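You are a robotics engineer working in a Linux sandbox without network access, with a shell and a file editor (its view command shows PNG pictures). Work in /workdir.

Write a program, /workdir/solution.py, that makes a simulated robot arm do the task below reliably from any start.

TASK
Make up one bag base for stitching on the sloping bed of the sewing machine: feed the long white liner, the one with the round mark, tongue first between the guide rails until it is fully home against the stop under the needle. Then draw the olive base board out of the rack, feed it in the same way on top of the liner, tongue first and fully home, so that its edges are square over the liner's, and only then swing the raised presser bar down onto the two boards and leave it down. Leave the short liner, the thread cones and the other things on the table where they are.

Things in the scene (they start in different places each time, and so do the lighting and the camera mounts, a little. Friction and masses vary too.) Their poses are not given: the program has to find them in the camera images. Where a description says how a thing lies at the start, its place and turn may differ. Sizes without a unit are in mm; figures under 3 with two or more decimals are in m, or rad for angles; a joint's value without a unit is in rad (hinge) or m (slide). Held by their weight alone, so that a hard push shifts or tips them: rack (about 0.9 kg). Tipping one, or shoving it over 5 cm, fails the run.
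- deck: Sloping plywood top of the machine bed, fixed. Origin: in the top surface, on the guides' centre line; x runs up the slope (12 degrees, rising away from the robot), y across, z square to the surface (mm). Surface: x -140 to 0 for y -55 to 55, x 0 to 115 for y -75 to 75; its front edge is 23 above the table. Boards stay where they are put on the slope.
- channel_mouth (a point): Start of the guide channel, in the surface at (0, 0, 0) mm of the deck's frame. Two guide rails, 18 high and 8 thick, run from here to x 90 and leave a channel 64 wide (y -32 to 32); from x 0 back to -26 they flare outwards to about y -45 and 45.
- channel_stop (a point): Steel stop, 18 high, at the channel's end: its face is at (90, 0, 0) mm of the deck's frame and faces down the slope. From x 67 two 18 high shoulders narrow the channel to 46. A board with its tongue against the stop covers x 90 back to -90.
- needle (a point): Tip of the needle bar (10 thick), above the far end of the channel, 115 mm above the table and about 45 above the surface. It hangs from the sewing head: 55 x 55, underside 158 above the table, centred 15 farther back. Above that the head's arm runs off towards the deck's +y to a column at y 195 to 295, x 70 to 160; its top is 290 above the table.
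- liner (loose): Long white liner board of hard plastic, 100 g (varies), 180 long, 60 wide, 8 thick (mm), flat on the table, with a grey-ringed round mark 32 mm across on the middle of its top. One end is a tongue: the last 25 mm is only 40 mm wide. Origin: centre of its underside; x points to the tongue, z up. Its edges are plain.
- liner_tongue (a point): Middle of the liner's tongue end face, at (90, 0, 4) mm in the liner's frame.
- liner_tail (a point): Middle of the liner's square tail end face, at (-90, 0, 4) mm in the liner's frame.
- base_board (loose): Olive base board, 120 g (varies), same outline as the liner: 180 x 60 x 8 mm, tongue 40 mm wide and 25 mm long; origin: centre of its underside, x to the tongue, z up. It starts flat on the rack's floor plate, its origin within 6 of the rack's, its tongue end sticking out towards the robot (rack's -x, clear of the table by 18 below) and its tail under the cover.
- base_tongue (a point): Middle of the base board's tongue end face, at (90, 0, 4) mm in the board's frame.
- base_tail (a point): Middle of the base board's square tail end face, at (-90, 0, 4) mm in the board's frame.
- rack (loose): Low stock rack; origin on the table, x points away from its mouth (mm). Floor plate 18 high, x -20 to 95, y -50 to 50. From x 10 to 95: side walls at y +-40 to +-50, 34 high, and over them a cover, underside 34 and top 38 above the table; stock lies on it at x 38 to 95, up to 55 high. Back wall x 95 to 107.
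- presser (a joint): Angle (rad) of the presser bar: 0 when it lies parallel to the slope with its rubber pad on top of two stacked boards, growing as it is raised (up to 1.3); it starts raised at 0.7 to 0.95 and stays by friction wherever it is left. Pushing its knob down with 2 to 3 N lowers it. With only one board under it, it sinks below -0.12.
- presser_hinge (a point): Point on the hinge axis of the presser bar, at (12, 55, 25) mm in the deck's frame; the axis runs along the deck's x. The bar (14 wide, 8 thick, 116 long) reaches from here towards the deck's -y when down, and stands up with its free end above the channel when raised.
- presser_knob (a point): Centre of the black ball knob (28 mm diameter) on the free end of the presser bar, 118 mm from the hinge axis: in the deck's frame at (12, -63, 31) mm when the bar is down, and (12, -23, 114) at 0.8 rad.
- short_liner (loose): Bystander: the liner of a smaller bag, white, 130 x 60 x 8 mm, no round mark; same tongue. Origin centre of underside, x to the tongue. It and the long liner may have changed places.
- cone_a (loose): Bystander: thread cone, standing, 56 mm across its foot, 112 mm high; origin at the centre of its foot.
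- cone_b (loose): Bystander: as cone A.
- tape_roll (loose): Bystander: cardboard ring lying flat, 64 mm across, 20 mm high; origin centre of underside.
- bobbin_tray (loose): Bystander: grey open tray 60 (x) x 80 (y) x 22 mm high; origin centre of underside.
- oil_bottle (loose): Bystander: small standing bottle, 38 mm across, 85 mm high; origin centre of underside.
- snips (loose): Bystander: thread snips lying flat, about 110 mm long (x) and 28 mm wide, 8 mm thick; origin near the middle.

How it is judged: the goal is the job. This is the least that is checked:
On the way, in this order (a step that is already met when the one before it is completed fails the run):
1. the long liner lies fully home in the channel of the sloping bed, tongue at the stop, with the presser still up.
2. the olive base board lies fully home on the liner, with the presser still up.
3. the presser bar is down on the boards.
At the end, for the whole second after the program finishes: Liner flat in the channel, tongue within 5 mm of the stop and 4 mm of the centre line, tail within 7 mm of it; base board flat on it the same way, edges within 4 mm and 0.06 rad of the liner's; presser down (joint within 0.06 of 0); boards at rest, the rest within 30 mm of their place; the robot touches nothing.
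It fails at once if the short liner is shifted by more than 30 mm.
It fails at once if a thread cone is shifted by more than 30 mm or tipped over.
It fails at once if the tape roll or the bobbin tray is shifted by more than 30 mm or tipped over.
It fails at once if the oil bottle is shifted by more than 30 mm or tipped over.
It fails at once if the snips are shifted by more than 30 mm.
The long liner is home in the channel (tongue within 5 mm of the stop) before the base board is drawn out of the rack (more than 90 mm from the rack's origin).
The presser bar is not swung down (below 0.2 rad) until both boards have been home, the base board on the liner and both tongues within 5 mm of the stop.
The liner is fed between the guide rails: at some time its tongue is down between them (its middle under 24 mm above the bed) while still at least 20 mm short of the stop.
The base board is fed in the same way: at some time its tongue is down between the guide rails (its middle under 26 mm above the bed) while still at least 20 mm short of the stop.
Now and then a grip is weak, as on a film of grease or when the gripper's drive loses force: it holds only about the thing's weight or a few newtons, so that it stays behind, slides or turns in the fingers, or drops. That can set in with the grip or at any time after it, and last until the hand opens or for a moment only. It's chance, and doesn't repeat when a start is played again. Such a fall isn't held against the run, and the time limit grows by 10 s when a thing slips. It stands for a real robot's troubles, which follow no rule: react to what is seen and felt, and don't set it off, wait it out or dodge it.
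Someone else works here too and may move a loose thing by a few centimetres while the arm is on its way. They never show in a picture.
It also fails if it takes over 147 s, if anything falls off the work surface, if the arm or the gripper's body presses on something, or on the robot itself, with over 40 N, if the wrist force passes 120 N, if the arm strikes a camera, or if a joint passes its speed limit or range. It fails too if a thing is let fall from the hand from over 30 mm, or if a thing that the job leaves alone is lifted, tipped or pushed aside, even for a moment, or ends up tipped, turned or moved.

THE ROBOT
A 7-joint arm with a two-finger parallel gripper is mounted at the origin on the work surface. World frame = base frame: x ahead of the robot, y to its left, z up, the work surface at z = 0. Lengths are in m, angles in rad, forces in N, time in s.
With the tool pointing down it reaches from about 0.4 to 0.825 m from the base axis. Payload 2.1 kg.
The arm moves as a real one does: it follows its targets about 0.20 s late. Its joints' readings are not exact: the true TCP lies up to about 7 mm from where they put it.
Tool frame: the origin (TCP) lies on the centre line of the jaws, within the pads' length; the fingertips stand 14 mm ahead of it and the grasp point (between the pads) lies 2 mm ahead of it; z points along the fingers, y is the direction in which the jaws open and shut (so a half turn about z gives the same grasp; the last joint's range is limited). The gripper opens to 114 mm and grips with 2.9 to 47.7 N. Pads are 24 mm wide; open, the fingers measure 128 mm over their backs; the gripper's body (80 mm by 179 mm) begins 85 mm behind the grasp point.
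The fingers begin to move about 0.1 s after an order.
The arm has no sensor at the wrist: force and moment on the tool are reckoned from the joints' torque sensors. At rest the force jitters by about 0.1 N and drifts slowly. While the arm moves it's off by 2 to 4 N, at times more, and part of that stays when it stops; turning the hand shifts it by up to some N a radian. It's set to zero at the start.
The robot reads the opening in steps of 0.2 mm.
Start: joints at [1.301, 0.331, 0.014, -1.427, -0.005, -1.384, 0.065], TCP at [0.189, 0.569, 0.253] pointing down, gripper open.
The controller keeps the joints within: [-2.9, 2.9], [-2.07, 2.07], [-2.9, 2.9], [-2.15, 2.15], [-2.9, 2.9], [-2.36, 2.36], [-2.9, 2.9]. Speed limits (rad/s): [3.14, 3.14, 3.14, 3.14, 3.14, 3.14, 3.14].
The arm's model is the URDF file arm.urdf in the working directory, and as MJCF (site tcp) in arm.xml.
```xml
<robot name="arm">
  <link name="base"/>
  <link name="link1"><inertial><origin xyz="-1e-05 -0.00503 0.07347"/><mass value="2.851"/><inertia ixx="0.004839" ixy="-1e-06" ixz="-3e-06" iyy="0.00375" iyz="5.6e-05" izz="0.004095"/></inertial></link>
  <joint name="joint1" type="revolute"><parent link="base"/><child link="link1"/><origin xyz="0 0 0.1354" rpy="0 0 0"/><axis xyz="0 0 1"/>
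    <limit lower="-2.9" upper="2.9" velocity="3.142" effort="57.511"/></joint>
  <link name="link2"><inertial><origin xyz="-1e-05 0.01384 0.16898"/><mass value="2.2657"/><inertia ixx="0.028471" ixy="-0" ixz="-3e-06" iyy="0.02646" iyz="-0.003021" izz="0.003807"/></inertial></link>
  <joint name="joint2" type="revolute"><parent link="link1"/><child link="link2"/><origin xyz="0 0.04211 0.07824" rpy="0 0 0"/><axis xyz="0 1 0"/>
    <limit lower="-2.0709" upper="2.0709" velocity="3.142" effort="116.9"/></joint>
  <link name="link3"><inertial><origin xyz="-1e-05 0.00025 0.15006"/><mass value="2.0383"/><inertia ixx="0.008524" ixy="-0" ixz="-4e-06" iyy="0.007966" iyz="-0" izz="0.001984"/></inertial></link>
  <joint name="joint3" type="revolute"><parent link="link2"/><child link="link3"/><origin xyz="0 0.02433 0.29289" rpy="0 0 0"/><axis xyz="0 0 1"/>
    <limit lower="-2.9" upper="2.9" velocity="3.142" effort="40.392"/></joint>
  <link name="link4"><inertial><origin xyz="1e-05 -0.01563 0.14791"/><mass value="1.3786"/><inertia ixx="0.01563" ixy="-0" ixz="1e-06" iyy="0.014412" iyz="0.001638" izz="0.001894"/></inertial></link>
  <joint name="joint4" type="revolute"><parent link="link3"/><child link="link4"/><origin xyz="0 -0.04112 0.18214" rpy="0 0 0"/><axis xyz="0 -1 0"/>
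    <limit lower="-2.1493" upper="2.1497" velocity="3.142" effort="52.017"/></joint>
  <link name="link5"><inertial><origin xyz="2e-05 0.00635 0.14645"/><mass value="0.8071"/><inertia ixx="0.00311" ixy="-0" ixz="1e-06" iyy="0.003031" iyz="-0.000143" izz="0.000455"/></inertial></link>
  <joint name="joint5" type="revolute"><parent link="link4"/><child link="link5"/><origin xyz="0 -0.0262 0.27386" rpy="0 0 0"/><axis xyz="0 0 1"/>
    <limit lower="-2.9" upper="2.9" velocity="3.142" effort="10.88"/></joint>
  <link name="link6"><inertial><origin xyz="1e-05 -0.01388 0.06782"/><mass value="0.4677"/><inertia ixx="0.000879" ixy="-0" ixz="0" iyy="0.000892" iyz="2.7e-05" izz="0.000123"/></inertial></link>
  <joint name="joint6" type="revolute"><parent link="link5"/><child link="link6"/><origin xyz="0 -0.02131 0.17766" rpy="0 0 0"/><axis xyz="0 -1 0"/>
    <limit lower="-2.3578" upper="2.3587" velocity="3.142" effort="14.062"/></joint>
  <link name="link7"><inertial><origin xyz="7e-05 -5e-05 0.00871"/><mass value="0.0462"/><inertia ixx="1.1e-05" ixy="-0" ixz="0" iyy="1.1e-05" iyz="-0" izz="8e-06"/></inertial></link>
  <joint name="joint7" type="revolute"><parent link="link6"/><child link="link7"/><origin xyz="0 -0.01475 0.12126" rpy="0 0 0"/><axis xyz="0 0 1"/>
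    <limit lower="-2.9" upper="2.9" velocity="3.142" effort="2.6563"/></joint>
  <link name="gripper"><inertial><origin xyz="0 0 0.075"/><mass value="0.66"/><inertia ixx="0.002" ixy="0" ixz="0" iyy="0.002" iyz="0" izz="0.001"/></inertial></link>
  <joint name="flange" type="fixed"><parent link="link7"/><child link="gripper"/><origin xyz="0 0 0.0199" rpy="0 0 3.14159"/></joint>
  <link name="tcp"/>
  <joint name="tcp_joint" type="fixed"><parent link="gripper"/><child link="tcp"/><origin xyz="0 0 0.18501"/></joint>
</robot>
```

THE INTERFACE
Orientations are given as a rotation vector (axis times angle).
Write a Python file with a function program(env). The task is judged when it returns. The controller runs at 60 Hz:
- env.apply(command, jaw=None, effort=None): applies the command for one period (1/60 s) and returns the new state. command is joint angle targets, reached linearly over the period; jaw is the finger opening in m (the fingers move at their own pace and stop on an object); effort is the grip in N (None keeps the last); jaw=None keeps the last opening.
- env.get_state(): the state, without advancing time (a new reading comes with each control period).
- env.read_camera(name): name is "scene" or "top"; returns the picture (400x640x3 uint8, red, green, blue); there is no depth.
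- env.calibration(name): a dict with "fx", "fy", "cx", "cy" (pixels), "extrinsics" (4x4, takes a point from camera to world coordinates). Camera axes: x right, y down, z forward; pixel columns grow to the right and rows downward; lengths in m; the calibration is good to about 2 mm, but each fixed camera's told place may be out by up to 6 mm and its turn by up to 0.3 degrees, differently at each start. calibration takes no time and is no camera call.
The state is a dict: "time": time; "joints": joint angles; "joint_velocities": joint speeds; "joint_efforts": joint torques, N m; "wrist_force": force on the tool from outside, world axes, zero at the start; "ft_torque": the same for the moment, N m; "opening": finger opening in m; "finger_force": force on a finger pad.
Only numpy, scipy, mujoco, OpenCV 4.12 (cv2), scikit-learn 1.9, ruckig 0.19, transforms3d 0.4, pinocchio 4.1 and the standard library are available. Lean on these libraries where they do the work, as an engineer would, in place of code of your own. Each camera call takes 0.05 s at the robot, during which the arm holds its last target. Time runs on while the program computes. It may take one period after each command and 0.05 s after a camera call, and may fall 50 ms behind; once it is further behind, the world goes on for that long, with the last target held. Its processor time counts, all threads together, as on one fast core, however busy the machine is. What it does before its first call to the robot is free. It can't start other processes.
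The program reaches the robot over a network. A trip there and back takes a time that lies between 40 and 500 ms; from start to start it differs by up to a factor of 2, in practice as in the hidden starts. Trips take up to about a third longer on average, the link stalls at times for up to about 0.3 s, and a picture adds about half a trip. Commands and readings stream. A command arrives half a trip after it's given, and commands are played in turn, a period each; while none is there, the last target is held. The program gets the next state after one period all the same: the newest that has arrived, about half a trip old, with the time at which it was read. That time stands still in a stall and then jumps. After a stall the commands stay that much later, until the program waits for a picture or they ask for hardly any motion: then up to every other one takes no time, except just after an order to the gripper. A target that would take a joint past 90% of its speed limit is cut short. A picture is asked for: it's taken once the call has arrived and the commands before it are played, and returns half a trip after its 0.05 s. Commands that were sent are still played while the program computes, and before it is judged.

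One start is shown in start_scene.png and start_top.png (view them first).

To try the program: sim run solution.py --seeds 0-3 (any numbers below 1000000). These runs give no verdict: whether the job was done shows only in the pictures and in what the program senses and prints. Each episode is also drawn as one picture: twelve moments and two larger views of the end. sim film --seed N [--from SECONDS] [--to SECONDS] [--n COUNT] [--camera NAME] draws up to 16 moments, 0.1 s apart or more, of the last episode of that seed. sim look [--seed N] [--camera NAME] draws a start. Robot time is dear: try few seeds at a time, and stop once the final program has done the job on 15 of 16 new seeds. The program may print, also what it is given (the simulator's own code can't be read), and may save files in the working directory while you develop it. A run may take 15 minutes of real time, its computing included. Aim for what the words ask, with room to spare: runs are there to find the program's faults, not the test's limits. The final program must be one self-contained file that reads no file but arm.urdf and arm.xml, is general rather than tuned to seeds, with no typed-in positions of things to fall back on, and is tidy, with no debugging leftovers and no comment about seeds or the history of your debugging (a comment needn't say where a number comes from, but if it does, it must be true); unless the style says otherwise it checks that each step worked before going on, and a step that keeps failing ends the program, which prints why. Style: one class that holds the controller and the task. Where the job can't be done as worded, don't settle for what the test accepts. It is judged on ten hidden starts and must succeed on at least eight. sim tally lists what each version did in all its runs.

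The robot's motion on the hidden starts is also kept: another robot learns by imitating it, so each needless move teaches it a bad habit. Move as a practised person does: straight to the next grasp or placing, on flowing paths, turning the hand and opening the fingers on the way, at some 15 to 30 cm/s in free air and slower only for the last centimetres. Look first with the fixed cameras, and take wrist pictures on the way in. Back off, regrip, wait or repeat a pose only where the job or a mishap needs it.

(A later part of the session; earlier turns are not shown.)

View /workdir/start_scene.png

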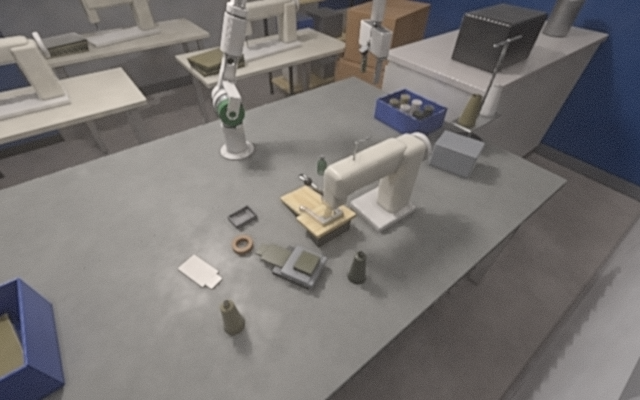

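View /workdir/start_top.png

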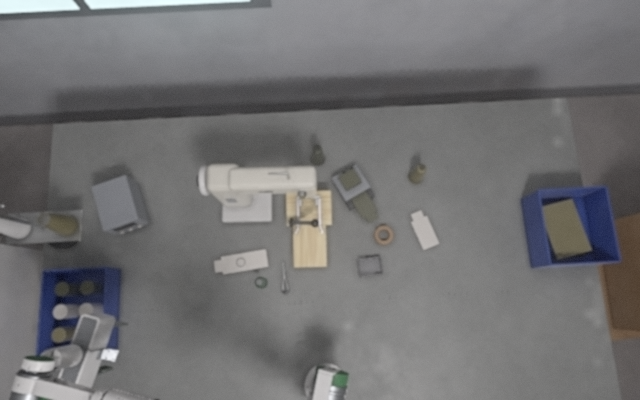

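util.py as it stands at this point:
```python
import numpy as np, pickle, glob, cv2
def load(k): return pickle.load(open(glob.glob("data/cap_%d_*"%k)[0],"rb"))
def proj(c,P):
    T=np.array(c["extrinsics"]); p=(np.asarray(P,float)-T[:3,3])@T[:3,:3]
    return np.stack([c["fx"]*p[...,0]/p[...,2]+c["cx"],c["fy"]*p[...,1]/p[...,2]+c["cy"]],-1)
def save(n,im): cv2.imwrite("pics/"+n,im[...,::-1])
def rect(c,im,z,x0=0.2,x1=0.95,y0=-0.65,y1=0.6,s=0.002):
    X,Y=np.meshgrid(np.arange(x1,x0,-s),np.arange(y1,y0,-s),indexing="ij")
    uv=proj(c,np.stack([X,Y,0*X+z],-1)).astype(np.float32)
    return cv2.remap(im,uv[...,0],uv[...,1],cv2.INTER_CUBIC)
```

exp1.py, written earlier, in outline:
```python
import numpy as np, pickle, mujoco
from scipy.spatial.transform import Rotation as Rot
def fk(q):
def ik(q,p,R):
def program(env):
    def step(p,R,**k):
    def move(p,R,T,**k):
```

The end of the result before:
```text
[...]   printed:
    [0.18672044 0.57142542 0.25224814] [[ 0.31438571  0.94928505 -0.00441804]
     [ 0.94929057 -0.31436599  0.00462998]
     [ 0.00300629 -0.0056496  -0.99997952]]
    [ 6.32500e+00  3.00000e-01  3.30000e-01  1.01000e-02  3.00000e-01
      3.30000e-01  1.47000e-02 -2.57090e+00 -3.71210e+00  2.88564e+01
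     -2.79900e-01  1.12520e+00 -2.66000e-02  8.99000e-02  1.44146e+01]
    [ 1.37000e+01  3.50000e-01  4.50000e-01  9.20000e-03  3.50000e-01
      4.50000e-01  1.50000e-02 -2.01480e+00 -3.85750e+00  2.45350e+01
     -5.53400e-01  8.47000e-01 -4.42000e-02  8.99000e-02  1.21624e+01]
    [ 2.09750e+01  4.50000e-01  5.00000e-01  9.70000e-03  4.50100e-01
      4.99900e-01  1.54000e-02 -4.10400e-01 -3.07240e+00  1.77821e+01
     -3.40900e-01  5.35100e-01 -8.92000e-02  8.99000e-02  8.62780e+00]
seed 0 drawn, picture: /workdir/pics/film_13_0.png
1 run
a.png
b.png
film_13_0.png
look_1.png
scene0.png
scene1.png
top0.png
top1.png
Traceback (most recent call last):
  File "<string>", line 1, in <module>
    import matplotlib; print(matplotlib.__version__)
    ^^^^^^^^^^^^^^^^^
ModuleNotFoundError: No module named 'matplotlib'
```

```bash
cd /workdir; python3 - <<'E'
from util import *
np.set_printoptions(precision=3,suppress=True,linewidth=200)
L,P,c=pickle.load(open("exp1.pkl","rb"))
for r in L[:900:10]: print("%.2f"%r[0],(r[1:7]*1000).round(1),r[7:10].round(1),r[10:13].round(2),r[13:].round(3))
print()
for r in L[-130::5]: print("%.2f"%r[0],r[7:10].round(1),r[10:13].round(2),r[13:].round(3))
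save("a.png",np.hstack([cv2.resize(p[0][0:300,200:440],None,fx=3.5,fy=3.5,interpolation=cv2.INTER_CUBIC) for p in P]))
E
```

View /workdir/pics/a.png

View /workdir/pics/film_13_0.png

```text
0.00 [186.7 571.4 252.2 186.7 571.4 252.2] [0. 0. 0.] [-0. -0. -0.] [0.114 0.   ]
0.00 [187.7 569.2 250.2 186.7 571.4 252.2] [0. 0. 0.] [-0. -0. -0.] [0.114 0.   ]
0.05 [192.8 558.5 240.1 186.7 571.4 252.3] [ 0.1 -0.  -0. ] [ 0.   -0.02 -0.01] [0.114 0.   ]
0.26 [203.3 536.1 219.1 186.7 571.5 252.3] [-0.1 -0.1  0. ] [-0.04  0.01  0.01] [0.114 0.   ]
0.42 [218.8 503.1 188.2 186.7 571.5 252.3] [-0.1 -0.4  0. ] [-0.05  0.01  0.01] [0.113 0.   ]
0.57 [237.5 463.3 150.9 186.8 572.3 252.8] [-0.3 -0.5 -0.5] [-0.11  0.02  0.03] [0.096 0.   ]
0.71 [257.  421.7 111.9 187.4 568.6 248.9] [-1.   1.1  0.4] [ 0.18  0.15 -0.01] [0.09 0.  ]
0.87 [274.7 384.   76.6 193.9 555.1 236.1] [-0.5  0.7  1. ] [ 0.13  0.1  -0.01] [0.09 0.  ]
1.07 [288.3 355.   49.4 208.5 525.4 207.9] [-0.4  0.9  0.8] [ 0.12  0.07 -0.01] [0.09 0.  ]
1.26 [296.6 337.3  32.9 228.  484.9 169.4] [0.2 0.7 1.4] [ 0.16 -0.01 -0.03] [0.09 0.  ]
1.39 [299.7 330.6  26.6 243.3 453.  139. ] [ 0.3  1.9 -1.2] [ 0.26 -0.1  -0.08] [0.09 0.  ]
1.60 [300.  330.   26.  267.3 403.3  93.3] [ 0.8  1.7 -0.8] [ 0.26 -0.16 -0.09] [0.09 0.  ]
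1.77 [300.  330.   26.  282.9 368.4  64.4] [ 1.4  0.8 -1.3] [ 0.1  -0.25 -0.08] [0.09 0.  ]
1.88 [300.  330.   26.  289.7 352.4  49.6] [ 1.2  0.8 -0.7] [ 0.14 -0.21 -0.08] [0.09 0.  ]
2.01 [300.  330.   26.  295.9 339.5  36.9] [ 0.7  0.8 -0.6] [ 0.14 -0.11 -0.05] [0.09 0.  ]
2.27 [300.  330.   25.4 299.6 331.1  27.3] [-0.2  0.9 -0.4] [ 0.14  0.03 -0.02] [0.09 0.  ]
2.42 [300.  330.   24.6 299.8 330.6  26.4] [ 0.1  0.8 -0.6] [ 0.1  -0.05 -0.01] [0.09 0.  ]
2.60 [300.  330.   23.7 300.4 331.   26.2] [ 0.5  0.4 -0.7] [ 0.04 -0.11 -0.03] [0.09 0.  ]
2.73 [300.  330.   22.9 300.7 331.3  26.1] [ 0.5  0.1 -0.9] [-0.03 -0.1  -0.02] [0.09 0.  ]
2.87 [300.  330.   22.1 300.6 330.9  25.9] [ 0.6 -0.2 -0.7] [-0.07 -0.13 -0.03] [0.09 0.  ]
3.08 [300.  330.   21.2 300.1 330.2  24.9] [ 2.1  0.3 -0.7] [ 0.03 -0.37 -0.1 ] [0.09 0.  ]
3.19 [300.  330.   20.4 300.  329.9  24.3] [ 2.1 -0.2 -0.7] [-0.05 -0.37 -0.09] [0.09 0.  ]
3.42 [300.  330.   19.6 300.  330.   23.2] [ 1.6 -0.4 -0.2] [-0.07 -0.27 -0.06] [0.09 0.  ]
3.53 [300.  330.   18.7 300.  330.   22.6] [1.2 0.2 0.1] [ 0.03 -0.19 -0.05] [0.09 0.  ]
3.69 [300.  330.   17.9 300.  330.   21.9] [ 1.  -0.1 -0.2] [-0.03 -0.17 -0.04] [0.09 0.  ]
3.91 [300.  330.   17.1 300.  330.   20.8] [ 1.2 -0.3 -0. ] [-0.05 -0.19 -0.02] [0.09 0.  ]
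4.11 [300.  330.   16.2 300.  330.   20.1] [0.9 0.1 0.2] [ 0.02 -0.15 -0.04] [0.09 0.  ]
4.24 [300.  330.   15.4 300.  330.   19.5] [ 1.2 -0.   0.4] [ 0.01 -0.2  -0.05] [0.09 0.  ]
4.36 [300.  330.   14.6 300.  330.   19. ] [ 1.1 -0.1 -0.3] [-0.04 -0.19 -0.04] [0.09 0.  ]
4.60 [300.  330.   13.7 300.  330.   17.8] [ 1.1 -0.3  0.2] [-0.04 -0.16 -0.03] [0.09 0.  ]
4.73 [300.  330.   12.9 300.  330.   17.1] [ 0.9 -0.3  0.3] [-0.04 -0.13 -0.03] [0.09 0.  ]
4.93 [300.  330.   12.1 300.  330.   16.1] [ 0.9 -0.1 -0. ] [-0.03 -0.15 -0.03] [0.09 0.  ]
5.06 [300.  330.   11.2 300.  330.   15.5] [ 0.9 -0.4  0. ] [-0.07 -0.15 -0.03] [0.09 0.  ]
5.19 [300.  330.   10.4 300.  330.   15. ] [ 0.3 -0.8  3.3] [-0.07  0.01  0.01] [0.09  1.559]
5.38 [300.  330.   10.1 300.  330.   14.9] [ 0.4 -0.5  8.7] [ 0.03  0.11 -0.02] [0.09  4.183]
5.53 [300.  330.   10.1 300.  330.   14.9] [ 0.4 -0.8 12.3] [ 0.08  0.17 -0.01] [0.09 6.06]
5.74 [300.  330.   10.1 300.  330.   14.8] [-0.6 -1.9 18.8] [-0.07  0.5   0.01] [0.09  9.286]
5.91 [300.  330.   10.1 300.  330.   14.8] [-1.5 -2.8 23.9] [-0.18  0.76 -0.01] [ 0.09 11.84]
6.03 [300.  330.   10.1 300.  330.   14.8] [-2.1 -3.4 27.5] [-0.25  0.98 -0.02] [ 0.09  13.648]
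6.16 [300.  330.   10.1 300.  330.   14.8] [-2.6 -3.5 28.6] [-0.24  1.13 -0.02] [ 0.09 14.27]
6.37 [300.  330.   11.1 300.  330.   14.8] [-2.6 -3.7 28.9] [-0.28  1.12 -0.04] [ 0.09  14.418]
6.53 [300.  330.   22.  300.  330.   14.8] [-2.6 -3.7 28.9] [-0.28  1.13 -0.03] [ 0.09  14.429]
6.69 [300.  330.   36.  300.  330.   14.7] [-2.6 -3.7 28.9] [-0.28  1.14 -0.02] [ 0.09  14.427]
6.82 [300.  330.   40.1 300.  330.   14.7] [-2.6 -3.7 28.9] [-0.27  1.13 -0.02] [ 0.09  14.428]
7.10 [300.3 330.8  40.  300.  330.   14.8] [-2.7 -3.6 28.5] [-0.29  1.13 -0.03] [ 0.09  14.212]
7.19 [302.4 335.7  39.4 300.  330.   14.9] [ 0.  -2.  16.4] [-0.01  0.49 -0.03] [0.09  8.235]
7.43 [306.7 346.2  38.2 297.4 325.6  24.8] [ 1.7 -1.6 -2.3] [-0.37 -0.37 -0.03] [0.09 0.  ]
7.59 [313.4 362.1  36.3 300.3 329.5  35.6] [ 1.9  0.2 -1.7] [-0.04 -0.37 -0.09] [0.09 0.  ]
7.72 [321.5 381.7  34.  300.4 329.7  38.5] [ 2.2  0.4 -2.2] [-0.04 -0.44 -0.11] [0.09 0.  ]
7.91 [330.2 402.4  31.6 302.  332.3  40.7] [ 2.2 -0.3 -1.2] [-0.11 -0.41 -0.09] [0.09 0.  ]
8.08 [338.1 421.4  29.4 303.6 336.4  40.3] [ 1.8 -0.8 -0.5] [-0.15 -0.32 -0.06] [0.09 0.  ]
8.28 [344.3 436.4  27.6 308.1 348.6  38.2] [ 0.3 -1.8  0.5] [-0.27 -0.03  0.03] [0.09 0.  ]
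8.39 [348.2 445.7  26.5 312.6 360.2  36.7] [-0.2 -1.6 -0.1] [-0.26 -0.    0.03] [0.09 0.  ]
8.58 [349.8 449.6  26.1 321.7 382.4  34. ] [ 0.6 -1.6 -0.9] [-0.31 -0.12  0.02] [0.09 0.  ]
8.73 [350.  450.   26.  329.7 401.3  31.8] [ 1.4 -1.2 -0.5] [-0.22 -0.24 -0.03] [0.09 0.  ]
8.93 [350.  450.   26.  338.9 423.2  29.3] [ 0.8 -1.4  0.1] [-0.24 -0.14 -0.01] [0.09 0.  ]
9.02 [350.  450.   26.  342.2 431.2  28.2] [-0.7 -2.1 -0.5] [-0.4   0.1   0.09] [0.09 0.  ]
9.28 [350.  450.   26.  348.3 445.9  26.5] [ 0.2 -1.2  1. ] [-0.18 -0.01  0.03] [0.09 0.  ]
9.43 [350.  450.   25.5 349.6 449.   26.1] [ 0.4 -1.3 -0.3] [-0.24 -0.07  0.02] [0.09 0.  ]
9.57 [350.  450.   24.7 349.9 449.8  26.1] [ 0.7 -1.6 -0.4] [-0.28 -0.12  0.01] [0.09 0.  ]
9.78 [350.  450.   23.8 350.  449.9  26. ] [ 0.6 -2.  -0.4] [-0.35 -0.11  0.02] [0.09 0.  ]
9.93 [350. 450.  23. 350. 450.  26.] [ 0.6 -2.  -0.2] [-0.35 -0.13  0.02] [0.09 0.  ]
10.08 [350.  450.   22.2 350.  449.9  25.9] [ 0.6 -1.6 -0.2] [-0.3  -0.11  0.03] [0.09 0.  ]
10.26 [350.  450.   21.3 350.  450.1  25.3] [ 0.9 -1.8  0. ] [-0.31 -0.17  0.01] [0.09 0.  ]
10.43 [350.  450.   20.5 350.3 450.4  24.7] [ 1.  -1.5  0.3] [-0.24 -0.17  0.  ] [0.09 0.  ]
10.53 [350.  450.   19.7 350.4 450.6  24.4] [ 0.8 -1.3  0.2] [-0.23 -0.13  0.01] [0.09 0.  ]
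10.76 [350.  450.   18.8 350.7 451.   23.6] [ 0.7 -1.3  0.8] [-0.18 -0.11  0.  ] [0.09 0.  ]
10.93 [350.  450.   18.  350.6 450.8  22.7] [ 0.8 -0.7  0.5] [-0.08 -0.12 -0.02] [0.09 0.  ]
11.08 [350.  450.   17.2 350.3 450.3  21.6] [ 1.1 -0.5  0.2] [-0.06 -0.17 -0.04] [0.09 0.  ]
11.26 [350.  450.   16.3 350.1 450.1  20.5] [ 0.5 -0.7  0. ] [-0.11 -0.08 -0.  ] [0.09 0.  ]
11.43 [350.  450.   15.5 350.  450.   19.6] [ 0.4 -0.3 -0.2] [-0.06 -0.09 -0.01] [0.09 0.  ]
11.59 [350.  450.   14.7 350.  450.   18.8] [ 0.6 -0.1  0.1] [-0.02 -0.1  -0.02] [0.09 0.  ]
11.68 [350.  450.   13.8 350.  450.   18.3] [ 0.6 -0.2  0.2] [-0.03 -0.09 -0.02] [0.09 0.  ]
11.91 [350.  450.   13.  350.  450.   17.2] [ 1.3 -0.3  0. ] [-0.04 -0.24 -0.05] [0.09 0.  ]
12.10 [350.  450.   12.2 350.  450.   16.2] [ 1.3 -0.4 -0.1] [-0.06 -0.24 -0.05] [0.09 0.  ]
12.25 [350.  450.   11.3 350.  450.   15.5] [ 1.2 -0.1  0. ] [-0.03 -0.2  -0.05] [0.09 0.  ]
12.41 [350.  450.   10.5 350.  450.   15.3] [0.6 0.1 4. ] [ 0.03 -0.09 -0.03] [0.09  2.062]
12.56 [350.  450.    9.7 350.  450.   15.3] [0.9 0.1 7. ] [ 0.08 -0.08 -0.04] [0.09 3.46]
12.72 [350.  450.    9.2 350.  450.   15.2] [0.9 0.2 9.8] [ 0.13 -0.02 -0.05] [0.09 4.85]
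12.85 [350.  450.    9.2 350.  450.   15.2] [ 0.6 -0.5 12.4] [ 0.03  0.12 -0.06] [0.09  6.131]
13.11 [350.  450.    9.2 350.  450.   15.1] [-0.3 -1.9 17.5] [-0.21  0.38 -0.06] [0.09  8.684]
13.25 [350.  450.    9.2 350.  450.   15.1] [-0.9 -2.7 20.4] [-0.35  0.55 -0.05] [ 0.09  10.092]
13.43 [350.  450.    9.2 350.  450.   15.1] [-1.8 -3.5 23.8] [-0.49  0.78 -0.05] [ 0.09  11.783]
13.60 [350.  450.    9.2 350.  450.   15.1] [-2.1 -3.8 24.5] [-0.54  0.85 -0.05] [ 0.09 12.13]
13.75 [350.  450.    9.5 350.  450.   15. ] [-2.1 -3.9 24.6] [-0.55  0.84 -0.03] [ 0.09  12.164]
13.93 [350.  450.   18.1 350.  450.   15.1] [-2.  -3.8 24.6] [-0.56  0.86 -0.04] [ 0.09  12.174]
14.10 [350.  450.   32.9 350.  450.   15. ] [-2.1 -3.8 24.6] [-0.56  0.85 -0.04] [ 0.09  12.173]
14.27 [350.  450.   39.1 350.  450.   15. ] [-2.2 -3.9 24.6] [-0.56  0.86 -0.04] [ 0.09  12.168]
14.41 [350.4 450.2  39.1 350.  450.   15. ] [-2.1 -3.8 24.6] [-0.56  0.86 -0.04] [ 0.09  12.174]
14.57 [353.5 451.8  38.7 350.  450.   15.2] [ 0.8 -0.3  9.3] [ 0.11  0.04 -0.02] [0.09  4.588]

25.63 [ 1.5 -4.7 -0.6] [-0.81 -0.23 -0.18] [0.06 0.  ]
25.68 [ 1.2 -4.9  0.4] [-0.84 -0.24 -0.22] [0.06 0.  ]
25.77 [ 1.3 -5.4  0.8] [-0.86 -0.24 -0.2 ] [0.06 0.  ]
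25.96 [ 2.6 -6.4 -0.1] [-1.05 -0.42 -0.3 ] [0.06 0.  ]
27.79 [ 0.8 -6.9 -1.1] [-1.23 -0.09 -0.32] [0.06 0.  ]
27.88 [ 0.8 -6.8 -1.1] [-1.2  -0.1  -0.31] [0.06 0.  ]
27.99 [ 0.7 -6.9 -1.1] [-1.21 -0.08 -0.32] [0.06 0.  ]
28.07 [ 0.7 -6.8 -1. ] [-1.21 -0.09 -0.3 ] [0.06 0.  ]
28.16 [ 0.7 -6.8 -1. ] [-1.2  -0.09 -0.32] [0.06 0.  ]
28.24 [ 0.7 -6.9 -1.1] [-1.21 -0.08 -0.33] [0.06 0.  ]
28.24 [ 0.7 -6.9 -1.1] [-1.21 -0.08 -0.33] [0.06 0.  ]
28.32 [ 0.8 -6.9 -1. ] [-1.22 -0.1  -0.31] [0.06 0.  ]
28.41 [ 0.8 -6.8 -1. ] [-1.2  -0.1  -0.32] [0.055 0.   ]
28.42 [ 0.7 -6.8 -0.9] [-1.21 -0.09 -0.33] [0.055 0.   ]
28.42 [ 0.7 -6.8 -0.9] [-1.21 -0.09 -0.33] [0.055 0.   ]
28.73 [ 1.8 -5.  -0.9] [-0.9  -0.29 -0.26] [0.013 0.   ]
28.77 [ 1.9 -4.9 -0.1] [-0.85 -0.34 -0.25] [0.008 0.   ]
28.85 [ 1.2 -4.3 -1.3] [-0.78 -0.16 -0.2 ] [0.002 0.   ]
28.98 [ 1.6 -5.7 -0.3] [-1.02 -0.25 -0.26] [0.001 0.   ]
29.07 [ 2.1 -5.3 -0.2] [-0.93 -0.36 -0.3 ] [0.001 0.   ]
29.15 [ 1.9 -5.9 -0.6] [-1.05 -0.3  -0.27] [0.001 0.   ]
29.24 [ 2.7 -4.7 -1. ] [-0.84 -0.43 -0.25] [0.001 0.   ]
29.32 [ 2.2 -3.9  0. ] [-0.67 -0.36 -0.19] [0.001 0.   ]
29.38 [ 2.1 -3.4 -1.4] [-0.63 -0.35 -0.16] [0.001 0.   ]
29.44 [ 2.7 -2.9 -0.6] [-0.54 -0.46 -0.17] [0.001 0.   ]
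29.52 [ 1.5 -1.4 -0.7] [-0.29 -0.28 -0.09] [0.001 0.   ]
```

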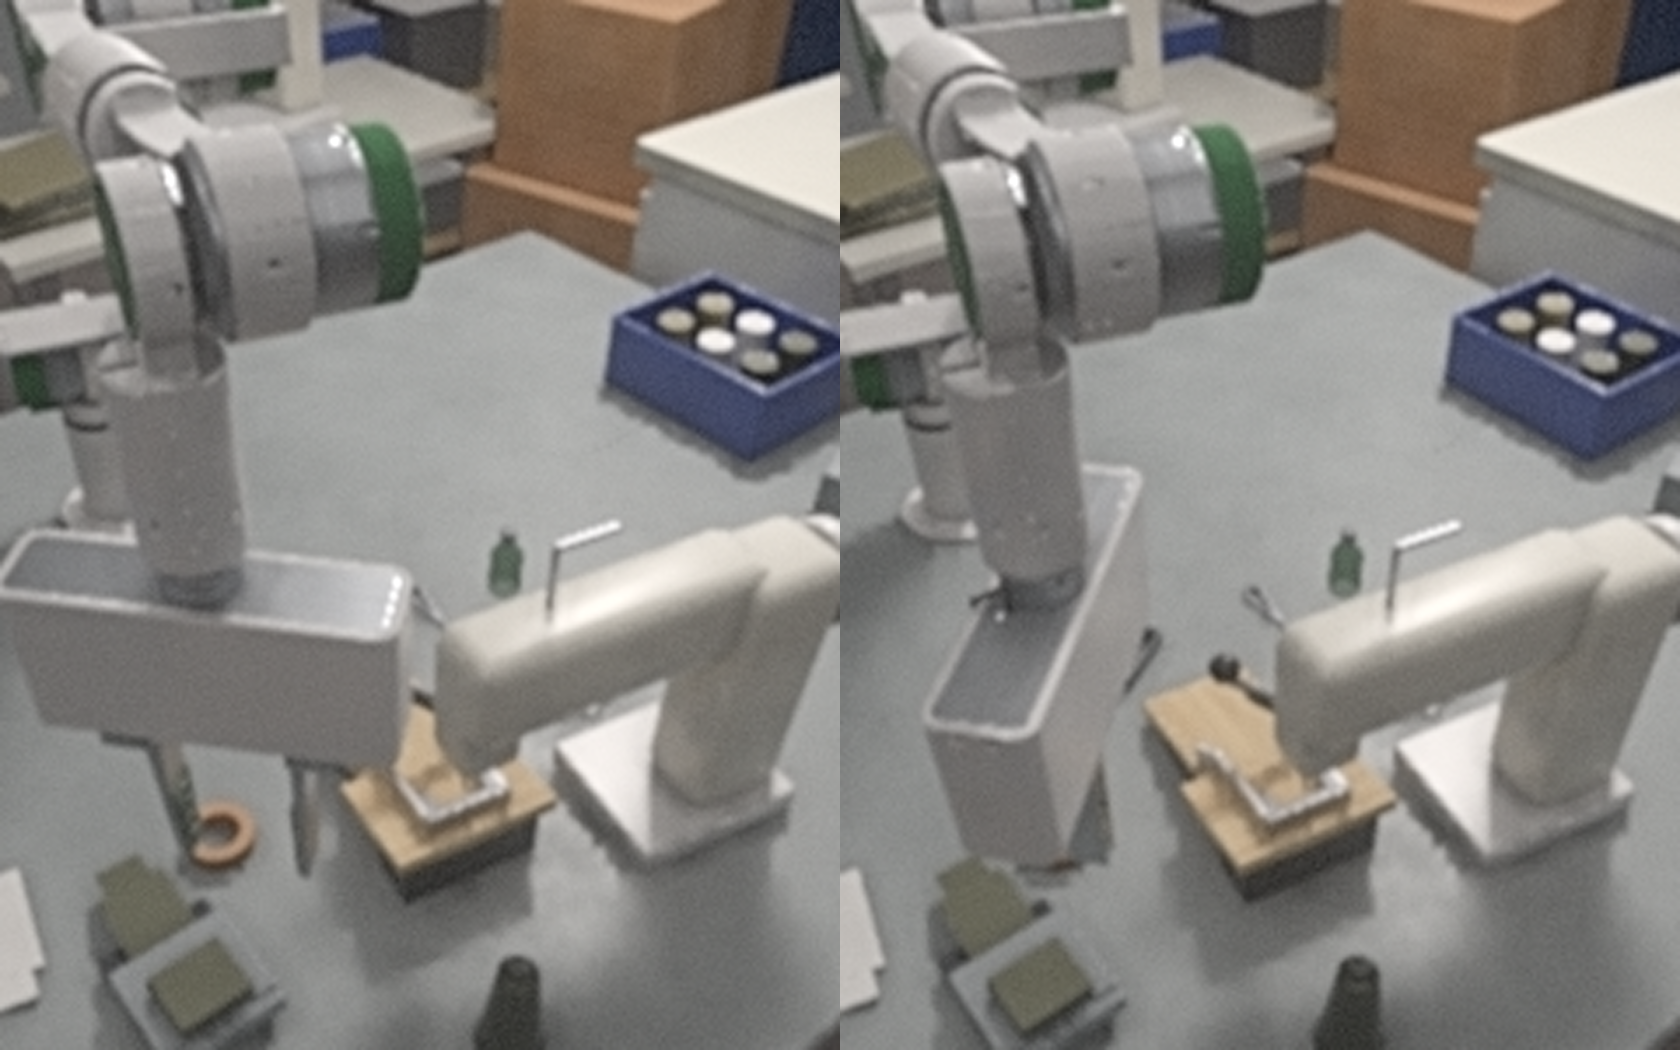

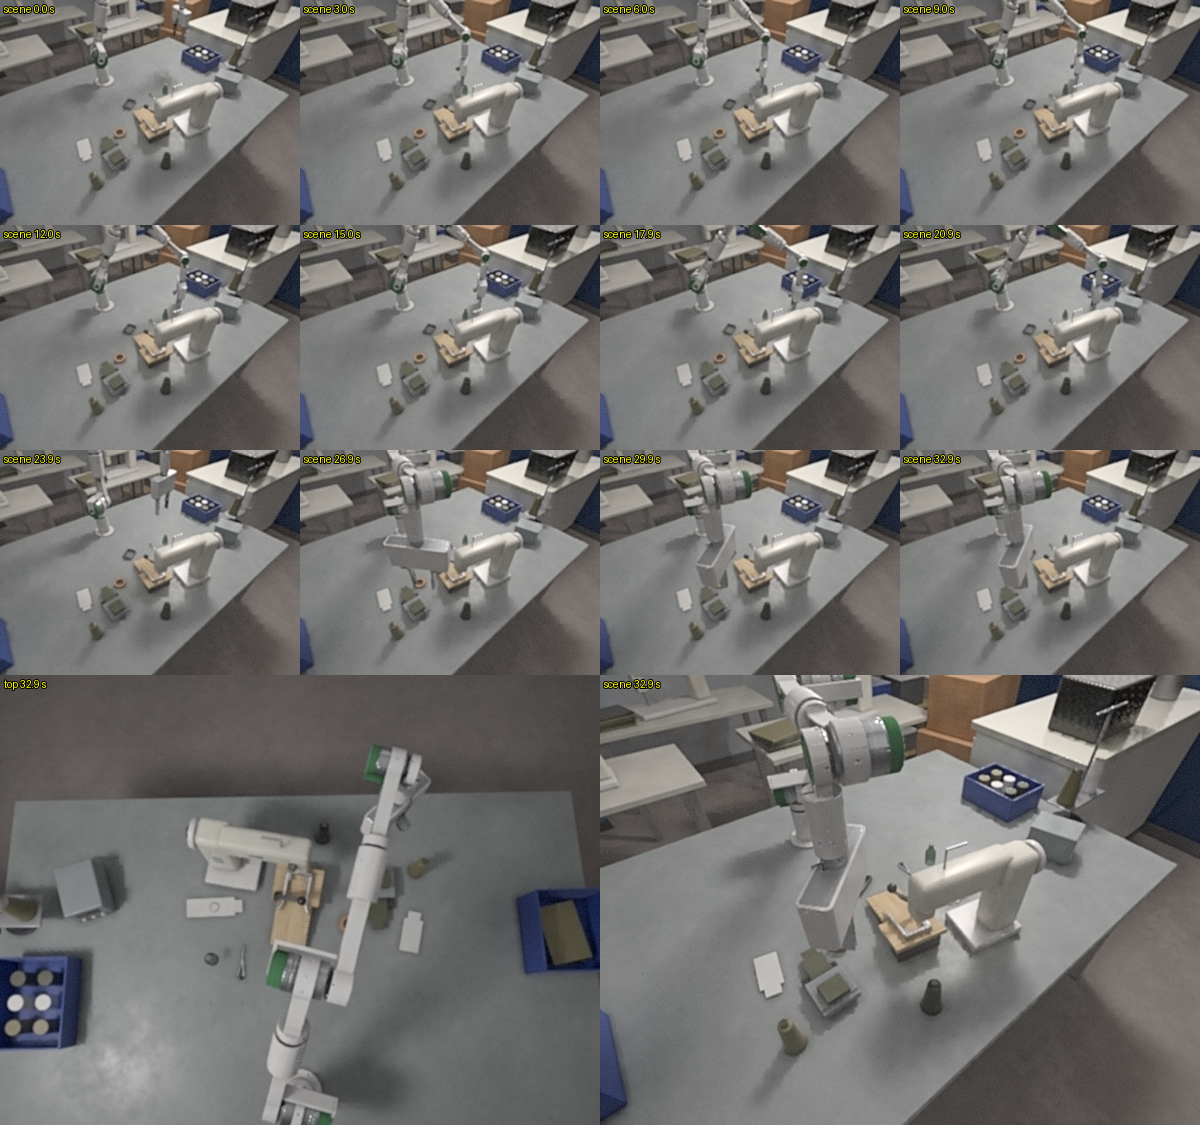

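```bash
cd /workdir; python3 - <<'E'
import numpy as np, mujoco
from exp1 import *
np.set_printoptions(precision=2,suppress=True,linewidth=200)
def ik6(q,p,R):
    q=q.copy(); J=np.zeros((6,7)); idx=[0,1,3,4,5,6]
    for i in range(30):
        a,B=fk(q); mujoco.mj_jacSite(m,d,J[:3],J[3:],0)
        e=np.r_[p-a,Rot.from_matrix(R@B.T).as_rotvec()]
        q[idx]+=.5*np.linalg.solve(J[:,idx],e)
    return q
D=np.diag([1,-1,-1.])
for r in(.45,.55,.65,.75):
  for j3 in(-.6,-.3,0,.3,.6):
    q=ik6(np.array([0,.5,j3,-1.5,0,-1.1,0]),np.array([r,0,.02]),D); print(r,q)
for r,z,t in((.41,.02,0),(.42,.05,0),(.48,.06,-.21),(.38,.13,0),(.5,.06,-.21)):
    q=ik6(np.array([0,.5,0,-1.5,0,-1.1,0]),np.array([r,0,z]),Rot.from_euler("y",t).as_matrix()@D); fk(q); print(r,z,t,q,np.linalg.norm(d.xpos[6]-[0,0,.21364]),np.linalg.norm(d.site_xpos[0]-.32617*d.site_xmat[0][[2,5,8]]-[0,0,.21364]))
E
cat > vis.py <<'E'
from util import *
from scipy.optimize import least_squares
from scipy.spatial.transform import Rotation as Rot
S=np.radians(12)
def frame(x=0,y=0,z=0,yaw=0,pitch=0):
    T=np.eye(4); T[:3,:3]=Rot.from_euler("ZY",[yaw,-pitch]).as_matrix(); T[:3,3]=x,y,z; return T
def tf(T,P): return P@T[:3,:3].T+T[:3,3]
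def outline(poly,z,keep=lambda p:np.ones(len(p),bool),step=.005):
    poly=np.array(poly)/1000; P=[];N=[]
    for a,b in zip(poly,np.roll(poly,-1,0)):
        L=np.linalg.norm(b-a); n=max(1,int(L/step)); t=(b-a)/L
        for s in np.linspace(.004,L-.004,n): P.append(np.r_[a+s*t,z]); N.append([t[1],-t[0],0])
    P,N=np.array(P),np.array(N); k=keep(P); return P[k],N[k]
BOARD=[(-90,-30),(65,-30),(65,-20),(90,-20),(90,20),(65,20),(65,30),(-90,30)]
DECK=[(-140,-55),(0,-55),(0,-75),(115,-75),(115,75),(0,75),(0,55),(-140,55)]
def samp(F,uv):
    u=uv.reshape(len(uv),-1,2).astype(np.float32); return cv2.remap(F,u,None,cv2.INTER_CUBIC).reshape(uv.shape[:-1])
def refine(c,F,model,place,p):
    P,N=model; p=np.array(p,float)
    for reach in(5,3,2.5):
        T=place(p); uv=proj(c,tf(T,P)); t=proj(c,tf(T,P+.001*np.cross([0,0,1],N)))-uv
        n=np.c_[t[:,1],-t[:,0]]; n/=np.linalg.norm(n,axis=1)[:,None]
        n*=np.sign(np.sum(n*(proj(c,tf(T,P+.001*N))-uv),1))[:,None]
        s=np.arange(-reach,reach+.01,.125); L=uv[:,None]+s[None,:,None]*n[:,None]
        g=samp(F,L-n[:,None])-samp(F,L+n[:,None]); k=g.argmax(1); w=g.max(1); ok=(k>0)&(k<len(s)-1)&(w>.3*np.median(w))
        tgt=uv+s[k,None]*n
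        r=least_squares(lambda p:np.sum((proj(c,tf(place(p),P[ok]))-tgt[ok])*n[ok],1),p,loss="cauchy",f_scale=.5,x_scale=[1,1,10][:len(p)]); p=r.x
    return p,np.sum(abs(r.fun)<.8)/len(P),np.median(abs(r.fun)),tgt
def feats(im):
    im=cv2.GaussianBlur(im.astype(np.float32),(0,0),.6); m=np.median(im[130:330:4,160:480:4].reshape(-1,3),0); im=im*(120/m).astype(np.float32)
    return im,(im[...,0]+im[...,1])/2-im[...,2]
def search(c,F,model,T,xr,yr,yaws,sat,s=.004):
    X,Y=np.meshgrid(np.arange(xr[0]-.14,xr[1]+.14,s),np.arange(yr[0]-.14,yr[1]+.14,s))
    R=samp(F,proj(c,tf(T,np.stack([X,Y,0*X],-1))))
    gy,gx=np.gradient(cv2.GaussianBlur(R,(0,0),.7)); m=np.hypot(np.hypot(gx,gy),sat); gx/=m; gy/=m
    k=35; best=[]; h,w=R.shape
    for a in yaws:
        P=tf(frame(yaw=a),model[0]); N=tf(frame(yaw=a),model[1]); acc=np.zeros((h-2*k,w-2*k),np.float32)
        for (i,j),n in zip(np.rint(P[:,:2]/s).astype(int).clip(-k,k)+k,N):
            acc+=np.float32(n[0])*gx[j:j+h-2*k,i:i+w-2*k]+np.float32(n[1])*gy[j:j+h-2*k,i:i+w-2*k]
        j,i=np.unravel_index(acc.argmin(),acc.shape); best.append((-acc[j,i]/len(P),X[j+k,i+k],Y[j+k,i+k],a))
    return max(best)
if __name__=="__main__":
  import time
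  np.set_printoptions(precision=1,suppress=True,linewidth=200); ims=[]
  K=np.array([1000,1000,57.3])
  for k in range(12):
    d=load(k); c=d["top_cal"]; cs=d["scene_cal"]; im,ye=feats(d["top"][0]); ims_,ys=feats(d["scene"][0]); t=time.time()
    md=outline(DECK,0,lambda p:(p[:,0]<.07)|(p[:,1]<-.05)); pl=lambda p:frame(p[0],p[1],.0521,p[2],S)
    b=search(c,ye,md,frame(z=.045),(.4,.8),(-.3,.4),np.arange(-.6,.6,.06),3)
    pd,q,e,_=refine(c,ye,md,pl,b[1:])
    ms=outline(DECK,0,lambda p:(p[:,0]<-.139)|((p[:,1]>.054)&(p[:,0]<-.04)))
    ps,q2,e2,_=refine(cs,ys,ms,lambda p:pl([*p,pd[2]]),pd[:2])
    ml=outline(BOARD,.008); pl2=lambda p:frame(p[0],p[1],0,p[2])
    bl=search(c,im[...,2].copy(),ml,frame(z=.008),(.25,.8),(-.65,.6),np.arange(-np.pi,np.pi,.08),3)
    p2,q3,e3,_=refine(c,im[...,2].copy(),ml,pl2,bl[1:]); p2s,q3s,_,_=refine(cs,ims_[...,2].copy(),ml,pl2,p2)
    mb=outline(BOARD,.008,lambda p:p[:,0]>0); pl3=lambda p:frame(p[0],p[1],.018,p[2])
    bb=search(c,ye,mb,frame(z=.026),(.45,.85),(-.5,pd[1]-.15),np.pi+np.arange(-.8,.8,.08),2)
    p3,q4,e4,_=refine(c,ye,mb,pl3,bb[1:]); p3s,q4s,_,_=refine(cs,ys,mb,pl3,p3)
    print(k,"deck %.2f"%b[0],pd*K,"%.2f"%q,(ps-pd[:2])*1000,"%.2f"%q2,"| liner %.2f"%bl[0],p2*K,"%.2f"%q3,(p2s-p2)*K,"%.2f | base %.2f"%(q3s,bb[0]),p3*K,"%.2f"%q4,(p3s-p3)*K,"%.2f"%q4s,"%.2f"%(time.time()-t))
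    if k in(0,1,3,6,7,9):
        o=cv2.resize(d["scene"][0],None,fx=5,fy=5,interpolation=cv2.INTER_CUBIC)
        for u in proj(cs,tf(pl([*ps,pd[2]]),outline(DECK,0)[0])): cv2.circle(o,tuple((u*5+2).astype(int)),1,(255,0,0),-1)
        u=(proj(cs,pl(pd)[:3,3])*5).astype(int); ims.append(o[u[1]-230:u[1]+230,u[0]-300:u[0]+300])
  save("a.png",np.vstack([np.hstack(ims[:3]),np.hstack(ims[3:])]))
E
python3 vis.py
```

View /workdir/pics/a.png

```text
0.45 [ 0.58  0.45 -0.6  -1.98  0.35 -0.81 -0.21]
0.45 [ 0.34  0.35 -0.3  -2.03  0.14 -0.78 -0.04]
0.45 [ 0.08  0.28  0.   -2.08 -0.   -0.77  0.08]
0.45 [-0.18  0.25  0.3  -2.14 -0.1  -0.77  0.18]
0.45 [-0.44  0.23  0.6  -2.18 -0.18 -0.78  0.28]
0.55 [ 0.51  0.63 -0.6  -1.72  0.43 -0.92 -0.27]
0.55 [ 0.3   0.52 -0.3  -1.78  0.19 -0.87 -0.09]
0.55 [ 0.07  0.45  0.   -1.83 -0.   -0.86  0.07]
0.55 [-0.17  0.42  0.3  -1.89 -0.16 -0.86  0.2 ]
0.55 [-0.42  0.41  0.6  -1.94 -0.3  -0.88  0.34]
0.65 [ 0.43  0.8  -0.6  -1.44  0.49 -1.05 -0.27]
0.65 [ 0.26  0.69 -0.3  -1.49  0.23 -0.99 -0.1 ]
0.65 [ 0.06  0.62  0.   -1.55 -0.   -0.97  0.06]
0.65 [-0.16  0.59  0.3  -1.61 -0.2  -0.98  0.21]
0.65 [-0.37  0.59  0.6  -1.66 -0.38 -1.01  0.35]
0.75 [ 0.34  0.98 -0.6  -1.1   0.53 -1.2  -0.24]
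0.75 [ 0.21  0.88 -0.3  -1.16  0.25 -1.14 -0.09]
0.75 [ 0.05  0.81  0.   -1.22 -0.   -1.12  0.05]
0.75 [-0.13  0.77  0.3  -1.28 -0.23 -1.13  0.19]
0.75 [-0.31  0.78  0.6  -1.34 -0.45 -1.16  0.33]
0.41 0.02 0 [ 0.09  0.22  0.   -2.18 -0.   -0.75  0.09] 0.4298744393061511 0.4308876896232892
0.42 0.05 0 [ 0.09  0.18  0.   -2.13 -0.   -0.83  0.09] 0.4493816124012794 0.4503509754230388
0.48 0.06 -0.21 [ 0.09  0.16  0.   -2.15 -0.03 -0.62  0.11] 0.44254563842432 0.44395363845677865
0.38 0.13 0 [ 0.1  -0.02  0.   -2.13 -0.   -1.03  0.1 ] 0.44983178359602655 0.4508001786083092
0.5 0.06 -0.21 [ 0.09  0.2   0.   -2.1  -0.03 -0.63  0.11] 0.4612358951052627 0.46257442479314714
0 deck 0.83 [572.8   3.4 -11.5] 0.87 [-15.6 -11.8] 0.60 | liner 0.96 [575.8 263.4 -88.6] 1.00 [21.3  2.9  4.9] 0.38 | base 0.71 [ 578.9 -262.4  177.9] 0.86 [-10.   -1.3  -1. ] 0.91 0.80
1 deck 0.81 [550.5 233.9   9.7] 0.70 [ 10.1 -12. ] 1.00 | liner 0.96 [ 512.  -278.1 -105.6] 1.00 [ 10.7 -13.5   0.3] 1.00 | base 0.71 [618.2 -96.2 182.3] 0.91 [  7.8 -16.6  -8.2] 0.45 0.66
2 deck 0.79 [619.  138.7  -9.4] 0.62 [-8.1  5.3] 1.00 | liner 0.97 [542.6 358.8 146.7] 1.00 [-12.1   4.9   0.7] 0.43 | base 0.73 [ 576.  -253.5  146.2] 0.86 [-5.6  2.9 -3.5] 0.89 0.57
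3 deck 0.78 [559.5 192.1   1.9] 0.90 [1.  1.8] 1.00 | liner 0.94 [ 471.  -455.2   88.9] 1.00 [2.  5.6 0.1] 1.00 | base 0.72 [ 553.4 -280.7  174.8] 0.91 [ 1.2  4.7 -0.1] 0.89 0.68
4 deck 0.81 [618.6 214.7  -9.9] 0.81 [-7.6  2.1] 1.00 | liner 0.95 [ 446.1 -292.4 -168.6] 1.00 [-4.5 -5.1  0.2] 1.00 | base 0.71 [ 595.8 -119.5  159.2] 0.82 [-5.6 -2.8  0.6] 0.95 0.71
5 deck 0.84 [616.3  18.2  -5.5] 0.85 [-0.6 -3.7] 1.00 | liner 0.97 [543.6 325.3 173.1] 1.00 [-1.5  9.7 10.5] 0.38 | base 0.74 [ 533.1 -186.3  153.7] 0.98 [ 0.9 -4.3 -0.7] 0.91 0.61
6 deck 0.76 [634.   30.2  -2.9] 0.82 [3.1 2. ] 1.00 | liner 0.96 [565.  265.8 -86.9] 1.00 [-12.7  -0.2  -3.6] 0.40 | base 0.65 [ 548.7 -282.6  145.5] 0.39 [ 7.7 -5.3 -5.7] 0.39 0.69
7 deck 0.79 [572.2 119.5  -6.2] 0.88 [-7.1  7.7] 0.98 | liner 0.95 [ 443.5 -347.7 -156.1] 1.00 [-7.3  6.  -0.3] 0.96 | base 0.73 [ 606.4 -211.5  166.7] 0.93 [-7.2  5.2  0.9] 0.91 0.65
8 deck 0.79 [519.7 170.1   6.4] 0.83 [ 9.8 -1.1] 1.00 | liner 0.96 [ 457.6 -381.9   18.8] 1.00 [9.  3.8 0.1] 1.00 | base 0.74 [ 614.  -225.5  172.7] 0.86 [10.3  1.3  0.9] 0.86 0.66
9 deck 0.80 [611.8  85.9   5.8] 0.71 [-11.3   2.8] 0.98 | liner 0.97 [538.6 305.1  85.6] 1.00 [-13.1   2.3  -0.4] 0.40 | base 0.67 [ 541.1 -280.   160.3] 0.84 [-8.1 -0.1 -0.4] 0.98 0.69
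10 deck 0.80 [573.   69.   -8.2] 0.82 [3.6 4.8] 0.95 | liner 0.96 [ 385.3 -419.8  107.8] 1.00 [3.8 2.  0. ] 1.00 | base 0.67 [ 598.2 -202.   188.9] 0.89 [ 4.1  1.5 -0.4] 0.86 0.76
11 deck 0.76 [557.6 180.9 -11. ] 0.72 [ 3.2 -5.3] 0.83 | liner 0.96 [ 562.5 -390.2 -115.6] 1.00 [ 4.6 -3.2 -0.1] 1.00 | base 0.66 [ 537.5 -137.1  158.9] 0.36 [12.6 -1.4  7.2] 0.50 0.79
```

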